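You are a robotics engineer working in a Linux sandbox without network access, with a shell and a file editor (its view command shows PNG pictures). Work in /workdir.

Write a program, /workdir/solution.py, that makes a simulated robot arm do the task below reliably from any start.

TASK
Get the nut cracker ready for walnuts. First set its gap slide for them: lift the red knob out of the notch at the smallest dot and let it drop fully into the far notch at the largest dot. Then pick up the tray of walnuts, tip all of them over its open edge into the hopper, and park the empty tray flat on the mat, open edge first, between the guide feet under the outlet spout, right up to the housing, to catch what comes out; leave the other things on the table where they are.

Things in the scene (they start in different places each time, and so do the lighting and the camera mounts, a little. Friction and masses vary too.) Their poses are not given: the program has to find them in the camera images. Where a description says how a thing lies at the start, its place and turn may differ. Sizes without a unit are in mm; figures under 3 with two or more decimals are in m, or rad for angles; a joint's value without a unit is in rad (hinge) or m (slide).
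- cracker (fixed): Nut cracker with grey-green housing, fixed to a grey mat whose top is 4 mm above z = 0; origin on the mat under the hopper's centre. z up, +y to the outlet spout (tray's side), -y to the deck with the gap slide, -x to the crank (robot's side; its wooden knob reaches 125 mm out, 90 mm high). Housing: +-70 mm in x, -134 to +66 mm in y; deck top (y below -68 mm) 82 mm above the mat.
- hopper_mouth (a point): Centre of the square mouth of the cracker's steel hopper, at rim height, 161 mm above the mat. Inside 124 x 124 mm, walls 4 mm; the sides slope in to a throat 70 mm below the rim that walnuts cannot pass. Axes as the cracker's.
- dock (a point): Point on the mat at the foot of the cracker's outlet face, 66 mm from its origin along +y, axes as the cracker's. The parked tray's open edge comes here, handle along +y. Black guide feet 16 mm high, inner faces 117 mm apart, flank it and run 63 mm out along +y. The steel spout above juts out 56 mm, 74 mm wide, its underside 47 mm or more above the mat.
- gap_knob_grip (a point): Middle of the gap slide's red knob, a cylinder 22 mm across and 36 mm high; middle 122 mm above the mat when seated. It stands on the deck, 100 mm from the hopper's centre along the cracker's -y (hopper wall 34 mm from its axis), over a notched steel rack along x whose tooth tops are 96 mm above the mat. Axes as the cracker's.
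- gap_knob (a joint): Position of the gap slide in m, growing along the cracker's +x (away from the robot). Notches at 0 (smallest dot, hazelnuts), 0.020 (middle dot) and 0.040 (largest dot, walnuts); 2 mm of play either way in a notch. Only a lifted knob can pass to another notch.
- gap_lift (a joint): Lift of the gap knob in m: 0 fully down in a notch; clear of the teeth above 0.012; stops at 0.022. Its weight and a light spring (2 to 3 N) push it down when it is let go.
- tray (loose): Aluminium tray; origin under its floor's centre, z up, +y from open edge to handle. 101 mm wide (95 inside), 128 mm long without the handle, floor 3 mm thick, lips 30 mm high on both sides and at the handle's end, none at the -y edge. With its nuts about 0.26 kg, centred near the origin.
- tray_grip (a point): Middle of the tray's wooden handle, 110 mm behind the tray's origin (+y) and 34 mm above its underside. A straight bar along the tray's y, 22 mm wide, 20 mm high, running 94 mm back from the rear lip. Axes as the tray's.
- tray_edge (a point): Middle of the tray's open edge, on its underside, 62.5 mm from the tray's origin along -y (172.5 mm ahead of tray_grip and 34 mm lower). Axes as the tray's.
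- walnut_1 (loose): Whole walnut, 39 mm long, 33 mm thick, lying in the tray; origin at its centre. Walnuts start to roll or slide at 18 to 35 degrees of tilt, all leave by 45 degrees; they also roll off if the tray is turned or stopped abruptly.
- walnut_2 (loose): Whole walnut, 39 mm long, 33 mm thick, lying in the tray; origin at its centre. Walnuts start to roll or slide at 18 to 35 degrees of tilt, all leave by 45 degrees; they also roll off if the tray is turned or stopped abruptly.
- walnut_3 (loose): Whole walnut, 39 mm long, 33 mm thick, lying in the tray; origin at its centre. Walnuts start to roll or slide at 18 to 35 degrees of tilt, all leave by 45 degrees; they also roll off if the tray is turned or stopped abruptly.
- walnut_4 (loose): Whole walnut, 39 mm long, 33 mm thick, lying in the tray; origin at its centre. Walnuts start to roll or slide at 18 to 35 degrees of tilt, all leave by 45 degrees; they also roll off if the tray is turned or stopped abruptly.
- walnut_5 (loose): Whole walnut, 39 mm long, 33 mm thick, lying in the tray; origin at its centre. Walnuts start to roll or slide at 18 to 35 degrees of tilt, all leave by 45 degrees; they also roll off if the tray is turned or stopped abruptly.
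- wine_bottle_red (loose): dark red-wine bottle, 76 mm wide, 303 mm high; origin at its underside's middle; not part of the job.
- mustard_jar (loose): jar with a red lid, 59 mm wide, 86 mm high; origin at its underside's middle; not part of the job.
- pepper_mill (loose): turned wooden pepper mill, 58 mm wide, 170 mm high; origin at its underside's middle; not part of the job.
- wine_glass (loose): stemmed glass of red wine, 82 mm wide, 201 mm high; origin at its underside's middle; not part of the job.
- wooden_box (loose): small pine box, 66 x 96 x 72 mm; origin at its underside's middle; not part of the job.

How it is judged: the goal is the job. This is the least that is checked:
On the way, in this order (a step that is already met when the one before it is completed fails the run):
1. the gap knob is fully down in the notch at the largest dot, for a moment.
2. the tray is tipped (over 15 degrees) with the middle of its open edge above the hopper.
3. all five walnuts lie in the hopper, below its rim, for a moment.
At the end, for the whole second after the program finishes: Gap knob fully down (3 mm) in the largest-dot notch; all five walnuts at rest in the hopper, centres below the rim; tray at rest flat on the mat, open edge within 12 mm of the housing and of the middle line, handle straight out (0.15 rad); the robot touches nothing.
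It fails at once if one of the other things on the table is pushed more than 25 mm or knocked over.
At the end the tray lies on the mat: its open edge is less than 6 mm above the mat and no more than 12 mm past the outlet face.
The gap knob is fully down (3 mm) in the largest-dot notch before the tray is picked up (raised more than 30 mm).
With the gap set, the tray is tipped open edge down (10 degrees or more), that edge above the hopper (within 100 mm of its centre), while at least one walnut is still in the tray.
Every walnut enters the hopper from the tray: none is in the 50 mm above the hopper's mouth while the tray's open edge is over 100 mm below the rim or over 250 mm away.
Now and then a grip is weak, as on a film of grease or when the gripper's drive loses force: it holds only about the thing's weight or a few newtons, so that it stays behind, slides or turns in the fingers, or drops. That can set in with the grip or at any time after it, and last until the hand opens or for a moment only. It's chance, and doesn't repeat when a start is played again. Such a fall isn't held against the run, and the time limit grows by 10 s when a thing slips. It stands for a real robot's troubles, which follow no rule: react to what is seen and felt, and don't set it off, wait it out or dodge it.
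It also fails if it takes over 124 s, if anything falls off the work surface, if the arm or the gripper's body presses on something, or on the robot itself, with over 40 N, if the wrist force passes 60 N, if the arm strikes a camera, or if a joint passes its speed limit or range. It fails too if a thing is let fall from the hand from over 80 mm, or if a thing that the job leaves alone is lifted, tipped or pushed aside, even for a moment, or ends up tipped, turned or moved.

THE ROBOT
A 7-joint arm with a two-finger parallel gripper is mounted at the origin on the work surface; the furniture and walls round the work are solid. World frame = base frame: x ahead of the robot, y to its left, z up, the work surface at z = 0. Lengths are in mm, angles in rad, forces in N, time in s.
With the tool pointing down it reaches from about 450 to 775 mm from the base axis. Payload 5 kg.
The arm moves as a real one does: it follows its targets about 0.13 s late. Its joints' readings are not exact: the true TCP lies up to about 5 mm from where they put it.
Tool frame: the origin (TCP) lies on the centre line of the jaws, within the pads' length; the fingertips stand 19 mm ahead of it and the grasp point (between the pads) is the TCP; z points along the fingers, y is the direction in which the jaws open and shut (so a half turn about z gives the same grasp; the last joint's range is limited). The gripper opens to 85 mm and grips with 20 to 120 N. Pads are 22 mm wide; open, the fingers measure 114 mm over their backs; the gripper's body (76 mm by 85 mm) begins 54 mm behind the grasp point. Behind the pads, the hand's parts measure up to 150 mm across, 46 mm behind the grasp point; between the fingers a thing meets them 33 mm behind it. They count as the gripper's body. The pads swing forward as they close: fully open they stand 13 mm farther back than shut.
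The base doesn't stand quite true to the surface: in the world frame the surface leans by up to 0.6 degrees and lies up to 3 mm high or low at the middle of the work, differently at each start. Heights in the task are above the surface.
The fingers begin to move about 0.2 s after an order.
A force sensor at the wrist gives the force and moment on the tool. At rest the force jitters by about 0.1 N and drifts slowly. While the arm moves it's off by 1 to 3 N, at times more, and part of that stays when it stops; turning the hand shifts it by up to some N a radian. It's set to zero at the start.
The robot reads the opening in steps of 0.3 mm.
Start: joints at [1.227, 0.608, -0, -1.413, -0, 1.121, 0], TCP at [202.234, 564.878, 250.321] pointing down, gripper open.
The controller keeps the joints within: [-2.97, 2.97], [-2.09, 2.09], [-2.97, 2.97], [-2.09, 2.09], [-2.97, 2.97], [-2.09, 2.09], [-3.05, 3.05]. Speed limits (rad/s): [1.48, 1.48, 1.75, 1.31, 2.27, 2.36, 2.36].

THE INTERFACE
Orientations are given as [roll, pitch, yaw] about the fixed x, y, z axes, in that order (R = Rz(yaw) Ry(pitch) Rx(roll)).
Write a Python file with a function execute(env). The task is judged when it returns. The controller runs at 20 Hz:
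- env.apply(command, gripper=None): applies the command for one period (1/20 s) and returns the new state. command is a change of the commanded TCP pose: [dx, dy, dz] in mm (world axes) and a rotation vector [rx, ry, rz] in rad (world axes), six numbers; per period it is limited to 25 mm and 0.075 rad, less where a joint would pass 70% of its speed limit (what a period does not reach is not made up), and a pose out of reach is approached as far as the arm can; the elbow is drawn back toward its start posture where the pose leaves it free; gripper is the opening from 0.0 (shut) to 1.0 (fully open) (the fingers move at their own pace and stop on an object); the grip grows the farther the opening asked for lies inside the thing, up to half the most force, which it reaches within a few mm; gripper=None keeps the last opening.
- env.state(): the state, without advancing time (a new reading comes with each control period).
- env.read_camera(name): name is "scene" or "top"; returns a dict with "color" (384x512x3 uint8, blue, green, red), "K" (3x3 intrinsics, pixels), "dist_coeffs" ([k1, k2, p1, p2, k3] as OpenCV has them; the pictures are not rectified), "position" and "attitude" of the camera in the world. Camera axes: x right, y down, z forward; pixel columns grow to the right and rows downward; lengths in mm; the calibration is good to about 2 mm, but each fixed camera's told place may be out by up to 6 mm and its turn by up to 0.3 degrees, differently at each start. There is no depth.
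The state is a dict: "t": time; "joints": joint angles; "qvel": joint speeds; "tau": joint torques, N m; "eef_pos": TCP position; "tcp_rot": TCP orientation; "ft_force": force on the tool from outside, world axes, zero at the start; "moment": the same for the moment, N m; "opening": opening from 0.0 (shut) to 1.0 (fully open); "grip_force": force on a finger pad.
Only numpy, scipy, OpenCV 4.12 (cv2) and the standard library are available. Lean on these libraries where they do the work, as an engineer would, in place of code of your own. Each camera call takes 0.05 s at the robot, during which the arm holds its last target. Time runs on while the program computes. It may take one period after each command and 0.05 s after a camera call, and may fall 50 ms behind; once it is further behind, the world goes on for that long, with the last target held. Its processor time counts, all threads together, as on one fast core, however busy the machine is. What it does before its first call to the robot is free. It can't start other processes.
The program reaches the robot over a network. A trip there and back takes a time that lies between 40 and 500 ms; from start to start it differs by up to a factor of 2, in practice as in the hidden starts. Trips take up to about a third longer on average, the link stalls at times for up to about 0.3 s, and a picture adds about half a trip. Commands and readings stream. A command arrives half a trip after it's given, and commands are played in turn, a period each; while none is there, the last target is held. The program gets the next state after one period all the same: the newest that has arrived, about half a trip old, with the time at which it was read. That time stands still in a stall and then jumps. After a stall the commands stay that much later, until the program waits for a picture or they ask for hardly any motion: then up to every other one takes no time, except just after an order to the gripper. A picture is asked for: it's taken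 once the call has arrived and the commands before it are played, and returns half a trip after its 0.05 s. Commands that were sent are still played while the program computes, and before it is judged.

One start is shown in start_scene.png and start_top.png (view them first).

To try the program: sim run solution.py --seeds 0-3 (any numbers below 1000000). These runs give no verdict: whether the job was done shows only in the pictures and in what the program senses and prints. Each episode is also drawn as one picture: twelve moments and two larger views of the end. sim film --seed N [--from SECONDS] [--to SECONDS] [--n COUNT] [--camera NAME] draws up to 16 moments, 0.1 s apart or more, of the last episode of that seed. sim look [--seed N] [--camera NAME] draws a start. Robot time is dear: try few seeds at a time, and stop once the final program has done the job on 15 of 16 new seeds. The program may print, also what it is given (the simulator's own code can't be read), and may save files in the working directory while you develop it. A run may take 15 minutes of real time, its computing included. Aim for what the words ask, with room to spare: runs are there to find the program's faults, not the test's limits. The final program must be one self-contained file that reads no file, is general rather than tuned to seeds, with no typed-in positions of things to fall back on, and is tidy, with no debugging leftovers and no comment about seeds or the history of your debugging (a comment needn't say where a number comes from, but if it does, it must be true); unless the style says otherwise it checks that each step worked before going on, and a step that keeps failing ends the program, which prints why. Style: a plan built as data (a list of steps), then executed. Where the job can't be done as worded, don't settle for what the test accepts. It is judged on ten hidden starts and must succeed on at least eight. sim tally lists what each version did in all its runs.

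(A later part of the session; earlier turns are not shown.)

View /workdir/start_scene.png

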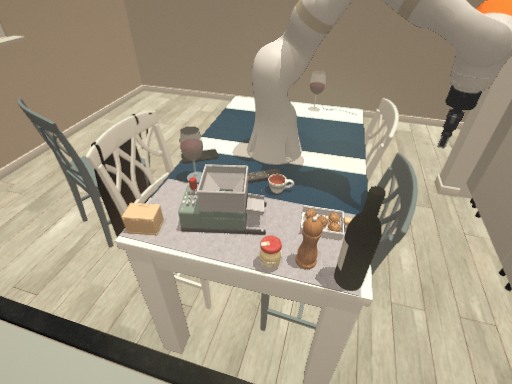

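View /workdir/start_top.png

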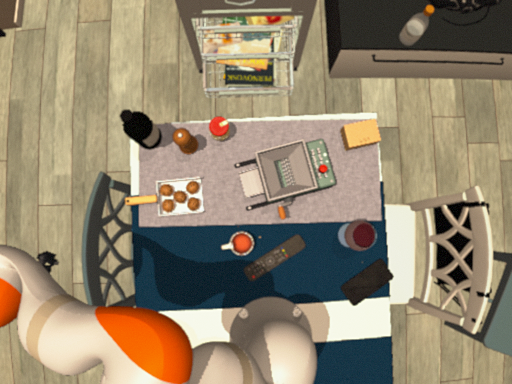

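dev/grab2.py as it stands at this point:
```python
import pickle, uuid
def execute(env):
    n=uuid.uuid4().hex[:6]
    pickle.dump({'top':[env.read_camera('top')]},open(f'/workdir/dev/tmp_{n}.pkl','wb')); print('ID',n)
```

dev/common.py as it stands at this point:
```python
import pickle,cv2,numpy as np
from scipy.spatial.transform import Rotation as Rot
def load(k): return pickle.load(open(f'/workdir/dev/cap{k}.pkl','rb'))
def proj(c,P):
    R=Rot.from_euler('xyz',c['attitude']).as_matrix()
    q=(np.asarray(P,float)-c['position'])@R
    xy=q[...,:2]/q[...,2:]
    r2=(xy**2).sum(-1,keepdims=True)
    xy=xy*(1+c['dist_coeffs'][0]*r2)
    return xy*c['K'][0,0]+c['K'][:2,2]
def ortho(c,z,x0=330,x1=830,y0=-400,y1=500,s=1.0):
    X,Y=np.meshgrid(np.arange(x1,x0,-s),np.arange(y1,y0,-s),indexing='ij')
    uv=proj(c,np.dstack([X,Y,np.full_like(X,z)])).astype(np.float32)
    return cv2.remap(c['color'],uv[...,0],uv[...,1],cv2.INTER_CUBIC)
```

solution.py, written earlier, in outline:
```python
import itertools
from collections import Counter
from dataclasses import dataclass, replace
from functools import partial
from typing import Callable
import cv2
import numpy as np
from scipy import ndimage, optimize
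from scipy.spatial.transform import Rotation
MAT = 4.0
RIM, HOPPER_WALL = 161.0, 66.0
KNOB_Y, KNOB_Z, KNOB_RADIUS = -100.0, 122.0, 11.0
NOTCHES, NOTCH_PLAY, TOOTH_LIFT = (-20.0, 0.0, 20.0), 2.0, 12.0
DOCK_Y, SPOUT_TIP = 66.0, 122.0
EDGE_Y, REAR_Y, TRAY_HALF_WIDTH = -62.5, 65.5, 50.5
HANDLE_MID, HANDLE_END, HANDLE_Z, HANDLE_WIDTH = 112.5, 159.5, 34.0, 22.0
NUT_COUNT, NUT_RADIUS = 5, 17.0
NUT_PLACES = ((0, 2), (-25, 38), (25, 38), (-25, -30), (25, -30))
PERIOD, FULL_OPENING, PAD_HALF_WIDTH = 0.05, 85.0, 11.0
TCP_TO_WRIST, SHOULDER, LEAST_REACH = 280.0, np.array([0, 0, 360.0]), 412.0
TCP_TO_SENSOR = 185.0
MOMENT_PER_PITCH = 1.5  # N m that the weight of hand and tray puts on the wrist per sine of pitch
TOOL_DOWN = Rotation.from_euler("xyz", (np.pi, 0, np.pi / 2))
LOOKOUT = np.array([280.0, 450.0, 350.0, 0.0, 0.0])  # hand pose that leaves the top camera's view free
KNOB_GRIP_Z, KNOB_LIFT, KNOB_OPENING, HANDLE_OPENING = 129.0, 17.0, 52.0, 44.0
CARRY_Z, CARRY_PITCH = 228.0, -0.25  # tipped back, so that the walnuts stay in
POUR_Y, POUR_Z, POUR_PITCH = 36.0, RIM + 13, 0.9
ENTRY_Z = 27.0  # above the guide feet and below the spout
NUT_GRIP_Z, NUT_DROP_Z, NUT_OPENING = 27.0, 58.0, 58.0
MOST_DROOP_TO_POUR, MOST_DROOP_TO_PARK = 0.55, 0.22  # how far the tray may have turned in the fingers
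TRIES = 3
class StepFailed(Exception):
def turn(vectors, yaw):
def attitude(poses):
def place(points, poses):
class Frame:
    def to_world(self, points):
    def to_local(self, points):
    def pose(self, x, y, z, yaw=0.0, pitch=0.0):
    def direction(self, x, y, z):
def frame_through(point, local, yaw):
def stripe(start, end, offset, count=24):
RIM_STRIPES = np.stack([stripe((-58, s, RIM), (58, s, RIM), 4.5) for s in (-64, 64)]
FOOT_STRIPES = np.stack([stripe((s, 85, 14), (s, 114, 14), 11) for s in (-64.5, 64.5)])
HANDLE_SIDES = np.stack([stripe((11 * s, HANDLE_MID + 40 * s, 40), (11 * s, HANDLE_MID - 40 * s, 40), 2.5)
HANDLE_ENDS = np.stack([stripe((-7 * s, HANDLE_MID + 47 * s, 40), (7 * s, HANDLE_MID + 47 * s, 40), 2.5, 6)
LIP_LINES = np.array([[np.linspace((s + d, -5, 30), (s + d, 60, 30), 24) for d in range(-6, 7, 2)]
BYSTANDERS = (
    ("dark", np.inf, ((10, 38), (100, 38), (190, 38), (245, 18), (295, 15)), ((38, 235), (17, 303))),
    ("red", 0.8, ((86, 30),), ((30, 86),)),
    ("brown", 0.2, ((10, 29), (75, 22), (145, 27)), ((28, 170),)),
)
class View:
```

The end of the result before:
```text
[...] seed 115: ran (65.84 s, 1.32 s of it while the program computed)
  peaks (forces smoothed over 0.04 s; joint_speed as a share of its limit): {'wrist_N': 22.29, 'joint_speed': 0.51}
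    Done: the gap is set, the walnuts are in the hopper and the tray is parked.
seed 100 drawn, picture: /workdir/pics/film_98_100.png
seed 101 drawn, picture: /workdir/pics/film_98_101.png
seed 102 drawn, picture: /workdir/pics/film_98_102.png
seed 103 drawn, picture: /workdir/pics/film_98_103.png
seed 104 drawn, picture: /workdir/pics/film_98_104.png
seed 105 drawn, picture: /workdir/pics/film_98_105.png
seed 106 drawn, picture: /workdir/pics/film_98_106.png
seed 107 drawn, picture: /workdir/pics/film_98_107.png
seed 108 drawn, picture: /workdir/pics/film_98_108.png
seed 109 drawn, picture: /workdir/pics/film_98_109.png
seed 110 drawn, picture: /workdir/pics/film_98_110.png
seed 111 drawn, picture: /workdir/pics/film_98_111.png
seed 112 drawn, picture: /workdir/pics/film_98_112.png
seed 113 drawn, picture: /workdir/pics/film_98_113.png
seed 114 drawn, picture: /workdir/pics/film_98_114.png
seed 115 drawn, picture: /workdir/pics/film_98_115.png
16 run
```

```bash
cd /workdir; sed -n '/^seed 112: /,/^seed 113/p' dev/final.txt; cat > dev/ends.py <<'E'
import cv2,numpy as np,sys,glob
ims=[]
for f in sorted(glob.glob(f'/workdir/pics/film_{sys.argv[1]}_*.png')):
    im=cv2.resize(cv2.imread(f)[795:965,150:470],None,fx=1.55,fy=1.55,interpolation=cv2.INTER_CUBIC); cv2.putText(im,f.split('_')[-1][:-4],(200,20),0,.7,(0,0,255),2); ims.append(im)
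ims+=[0*ims[0]]*(-len(ims)%4)
cv2.imwrite('/workdir/dev/o.png',np.vstack([np.hstack(ims[i:i+4]) for i in range(0,len(ims),4)]))
E
python3 dev/ends.py 98; sim film --seed 112 --from 54 --to 63 --n 16
```

View /workdir/dev/o.png

```text
seed 112: ran (127.33 s, 2.13 s of it while the program computed)
  peaks (forces smoothed over 0.04 s; joint_speed as a share of its limit): {'wrist_N': 40.67, 'joint_speed': 0.47}
  printed:
      0.0 s  feel for the hopper
      9.8 s  feel for the knob
     19.4 s  lift the knob
     23.1 s  slide the knob
     29.7 s  drop the knob
     35.6 s  grip the tray
     41.1 s  lift the tray
     41.6 s  failed: the grip has lost its force
     46.0 s  grip the tray
     51.6 s  lift the tray
     52.9 s  carry the tray to the hopper
     55.1 s  pour
     62.4 s  bring the tray down
     63.1 s  failed: the tray has turned 13 degrees in the fingers
     78.8 s  pick up a spilt walnut
     85.1 s  put it into the tray
     89.1 s  grip the tray
     93.0 s  lift the tray
     94.3 s  carry the tray to the hopper
     96.1 s  pour
    103.7 s  bring the tray down
    106.7 s  park the tray
    Done: the gap is set, the walnuts are in the hopper and the tray is parked.
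seed 113: ran (74.33 s, 1.34 s of it while the program computed)
picture: /workdir/pics/part_1_112.png
```

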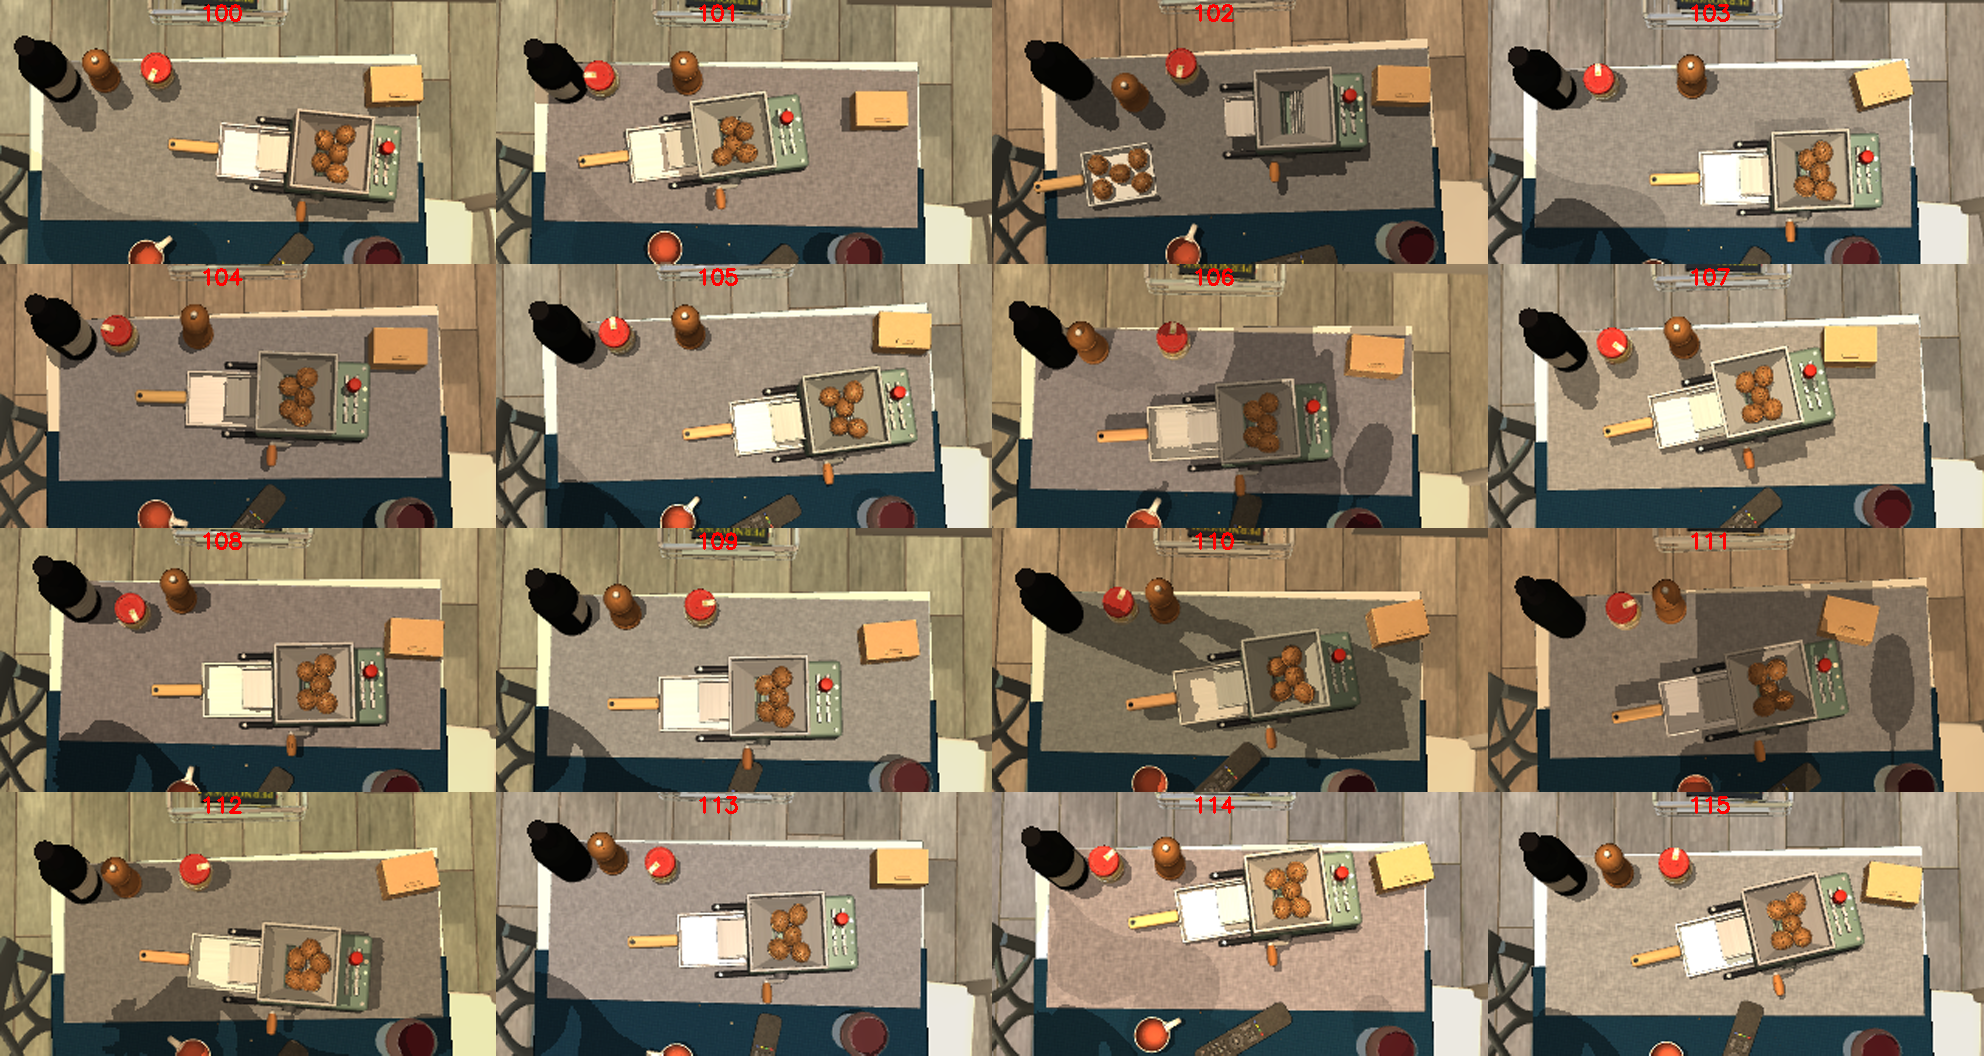

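View /workdir/pics/part_1_112.png

```bash
cd /workdir; sim run dev/grab2.py --seeds 102 | awk '/ID/{print "mv dev/tmp_"$2".pkl dev/cap102.pkl"}' | sh; cd dev; cat > t6.py <<'E'
import sys; sys.path.insert(0,'/workdir')
from common import load
from solution import *
for k in (102,55):
    v=View(load(k)['top'][0]); c=find_cracker(v); n=find_nuts(v); tr=find_tray(v,n); cy=find_bystanders(v,tr)
    print(c,c.to_local(cy[:,:3])[:,:2].round()); h,g=choose_hold(c,tr,cy); print(h,g)
    E=np.array([before_spout(c,h,CARRY_Z),before_spout(c,h,27),under_spout(c,h,27),under_spout(c,h,0),c.pose(0,66,0,h.parked_yaw)])
    print(clearance(TRAY_BALLS,E,cy).round(),clearance(HAND_BALLS,h.hand(E),cy).round())
E
python3 t6.py
```

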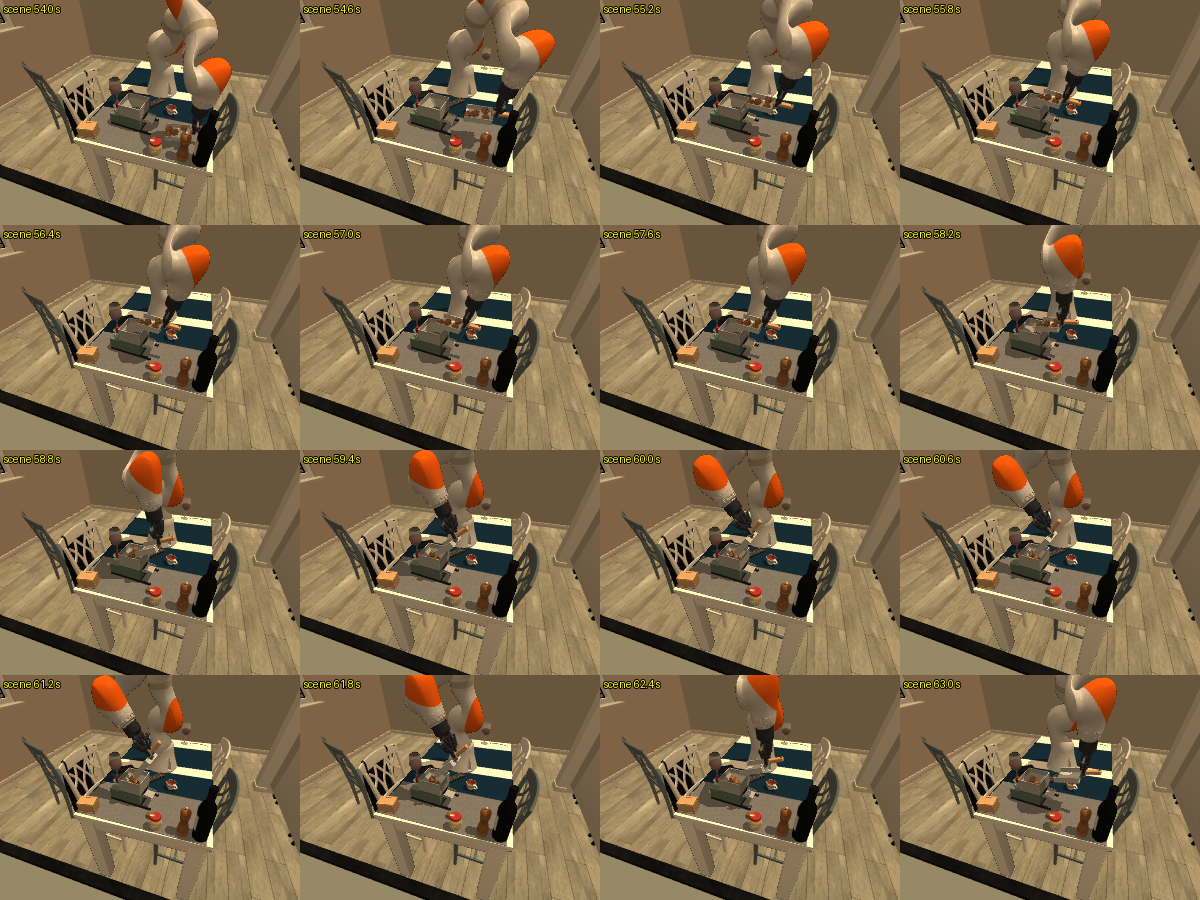

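```text
Frame(x=np.float64(519.8317294320811), y=np.float64(-65.05547308215979), yaw=np.float64(0.03607005297684045)) [[103. 412.]
 [103. 412.]
 [103. 193.]
 [ 52. 285.]]
Hold(grip_y=84, lean=0.3, entry_yaw=0.2, parked_yaw=0.04) -16.186266040737422
[58.  1. 21. 21. 21.] [ 79. -16.  24.  19.  19.]
Frame(x=np.float64(536.4908389382636), y=np.float64(-56.54969144387519), yaw=np.float64(0.009246642760834978)) [[ 65. 400.]
 [ 65. 400.]
 [ 66. 296.]
 [ 59. 184.]]
Hold(grip_y=104, lean=0, entry_yaw=0.2, parked_yaw=0.04) -14.974502789300578
[ 58. -10. -15. -15. -12.] [69. 16. 15. 13.  8.]
```

```bash
cd /workdir; sim film --seed 112 --from 54.2 --to 55.7 --n 16; sim film --seed 112 --from 57.9 --to 59.4 --n 16;  sim film --seed 112 --from 46 --to 80 --n 16 --camera top; ls -t pics | head -3
```

```text
picture: /workdir/pics/part_2_112.png
picture: /workdir/pics/part_3_112.png
picture: /workdir/pics/part_4_112.png
part_4_112.png
part_3_112.png
part_2_112.png
```

View /workdir/pics/part_4_112.png

```bash
cd /workdir; python3 - <<'E'
import cv2,numpy as np
o=[]
for f in (2,3):
    im=cv2.imread(f'pics/part_{f}_112.png')
    o+=[cv2.resize(im[r*225+70:r*225+160,c*300+95:c*300+215],None,fx=3.3,fy=3.3,interpolation=cv2.INTER_CUBIC) for r in range(4) for c in range(4)]
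cv2.imwrite('dev/o.png',np.vstack([np.hstack(o[i:i+4]) for i in range(0,32,4)]))
E
```

View /workdir/dev/o.png

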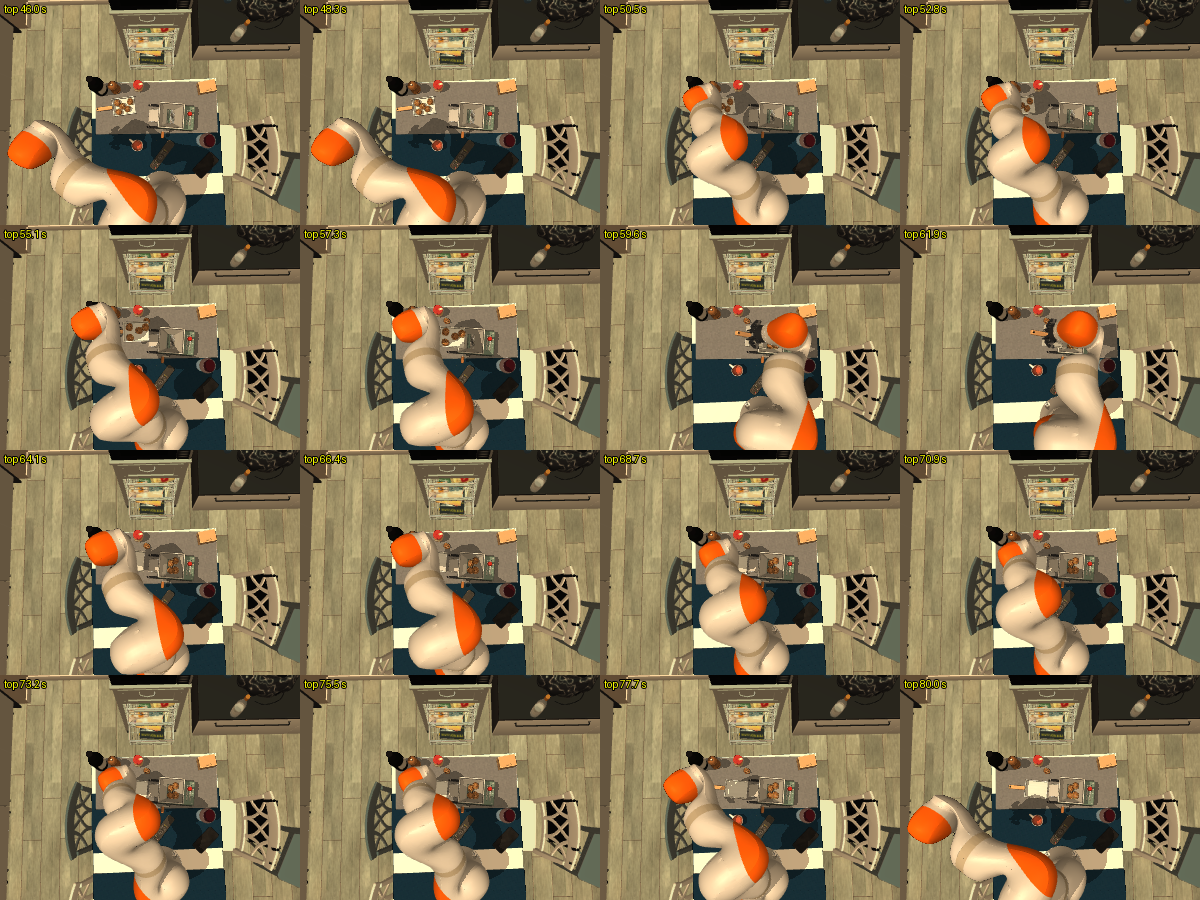

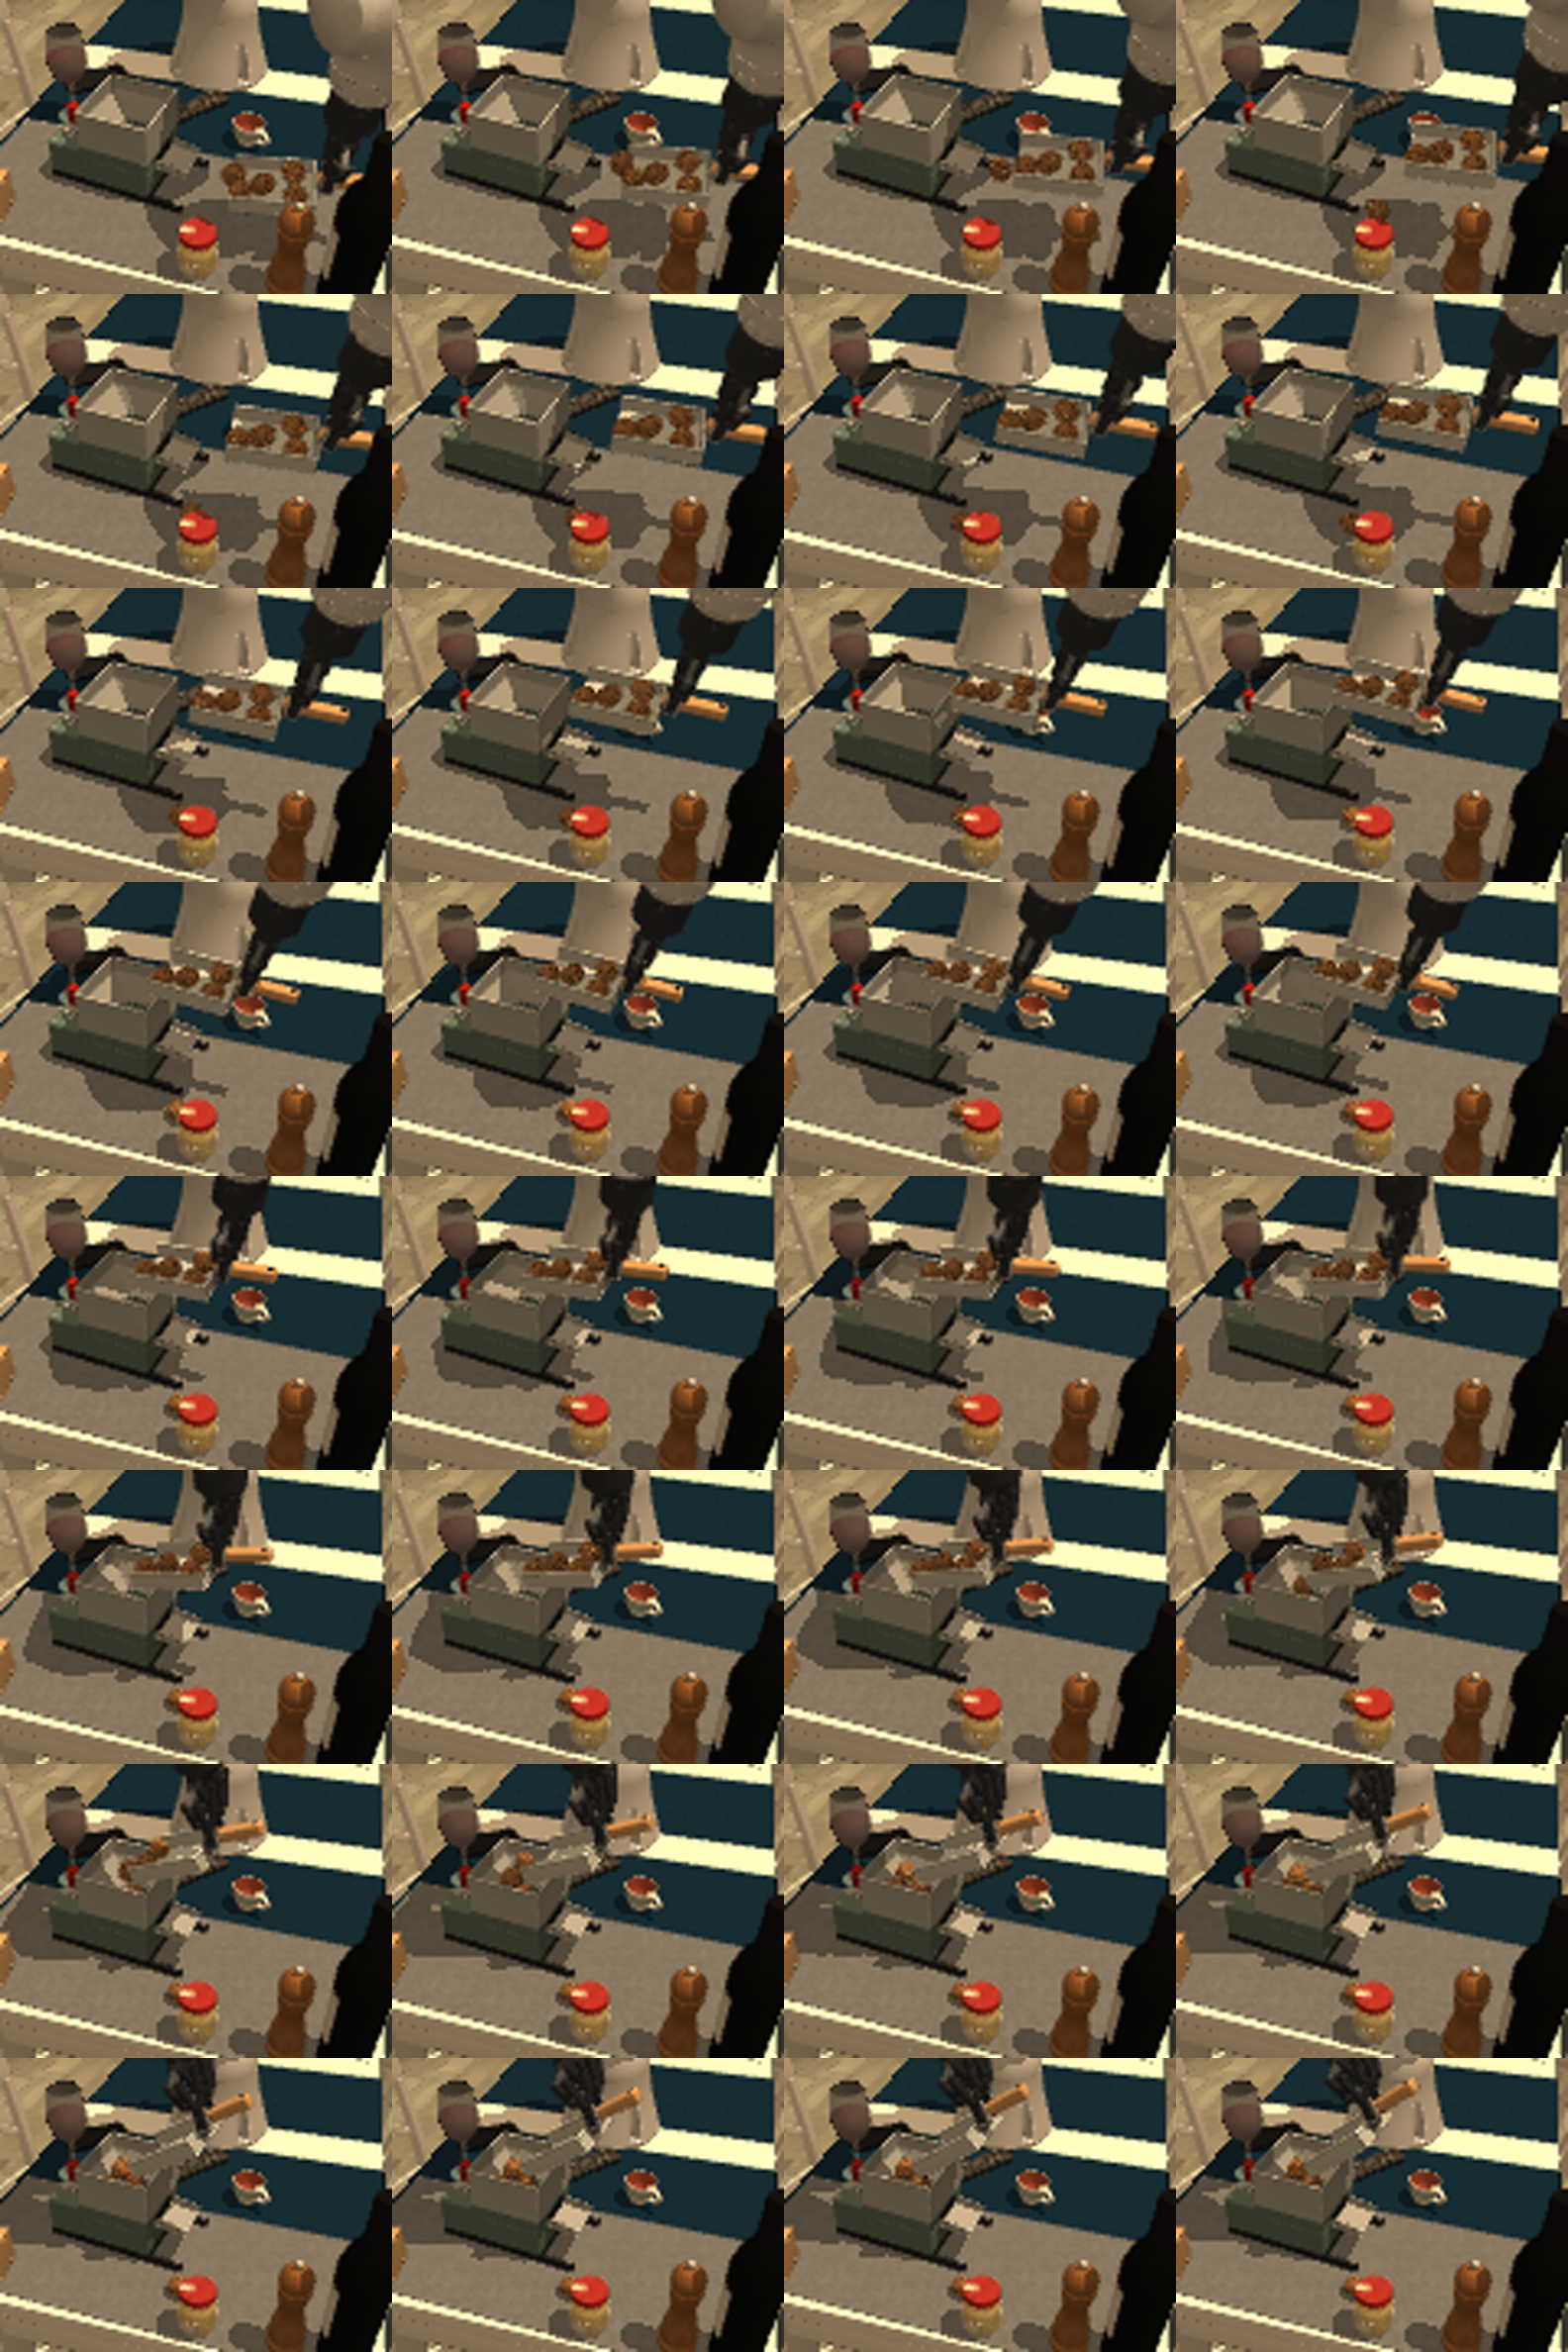

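```bash
cd /workdir; sim tally solution.py | tail -25; grep -n -i -E "seed|debug|open\(|pickle" solution.py; wc -l solution.py
```

```text
version 1, dev/grab.py: 1 runs, on seeds 0; peak wrist force 0 N, highest fall 0 mm, largest shift of a thing to be left alone 0 mm
version 2, dev/grab.py: 11 runs, on seeds 1-11; peak wrist force 0 N, highest fall 0 mm, largest shift of a thing to be left alone 0 mm
version 3, dev/exp1.py: 1 runs, on seeds 0; peak wrist force 30 N, highest fall 0 mm, largest shift of a thing to be left alone 0 mm
version 4, dev/grab2.py: 49 runs, on seeds 12-59,102; peak wrist force 0 N, highest fall 0 mm, largest shift of a thing to be left alone 0 mm
version 5, dev/harness.py: 11 runs, on seeds 0-10; peak wrist force 27 N, highest fall 70 mm, largest shift of a thing to be left alone 0 mm
version 6, dev/fault.py: 10 runs, on seeds 12,16,27,38-40,44,56-57; peak wrist force 60 N, highest fall 689 mm, largest shift of a thing to be left alone 0 mm
version 7, solution.py as it stands: 16 runs, on seeds 100-115; peak wrist force 41 N, highest fall 75 mm, largest shift of a thing to be left alone 0 mm
914 solution.py
```

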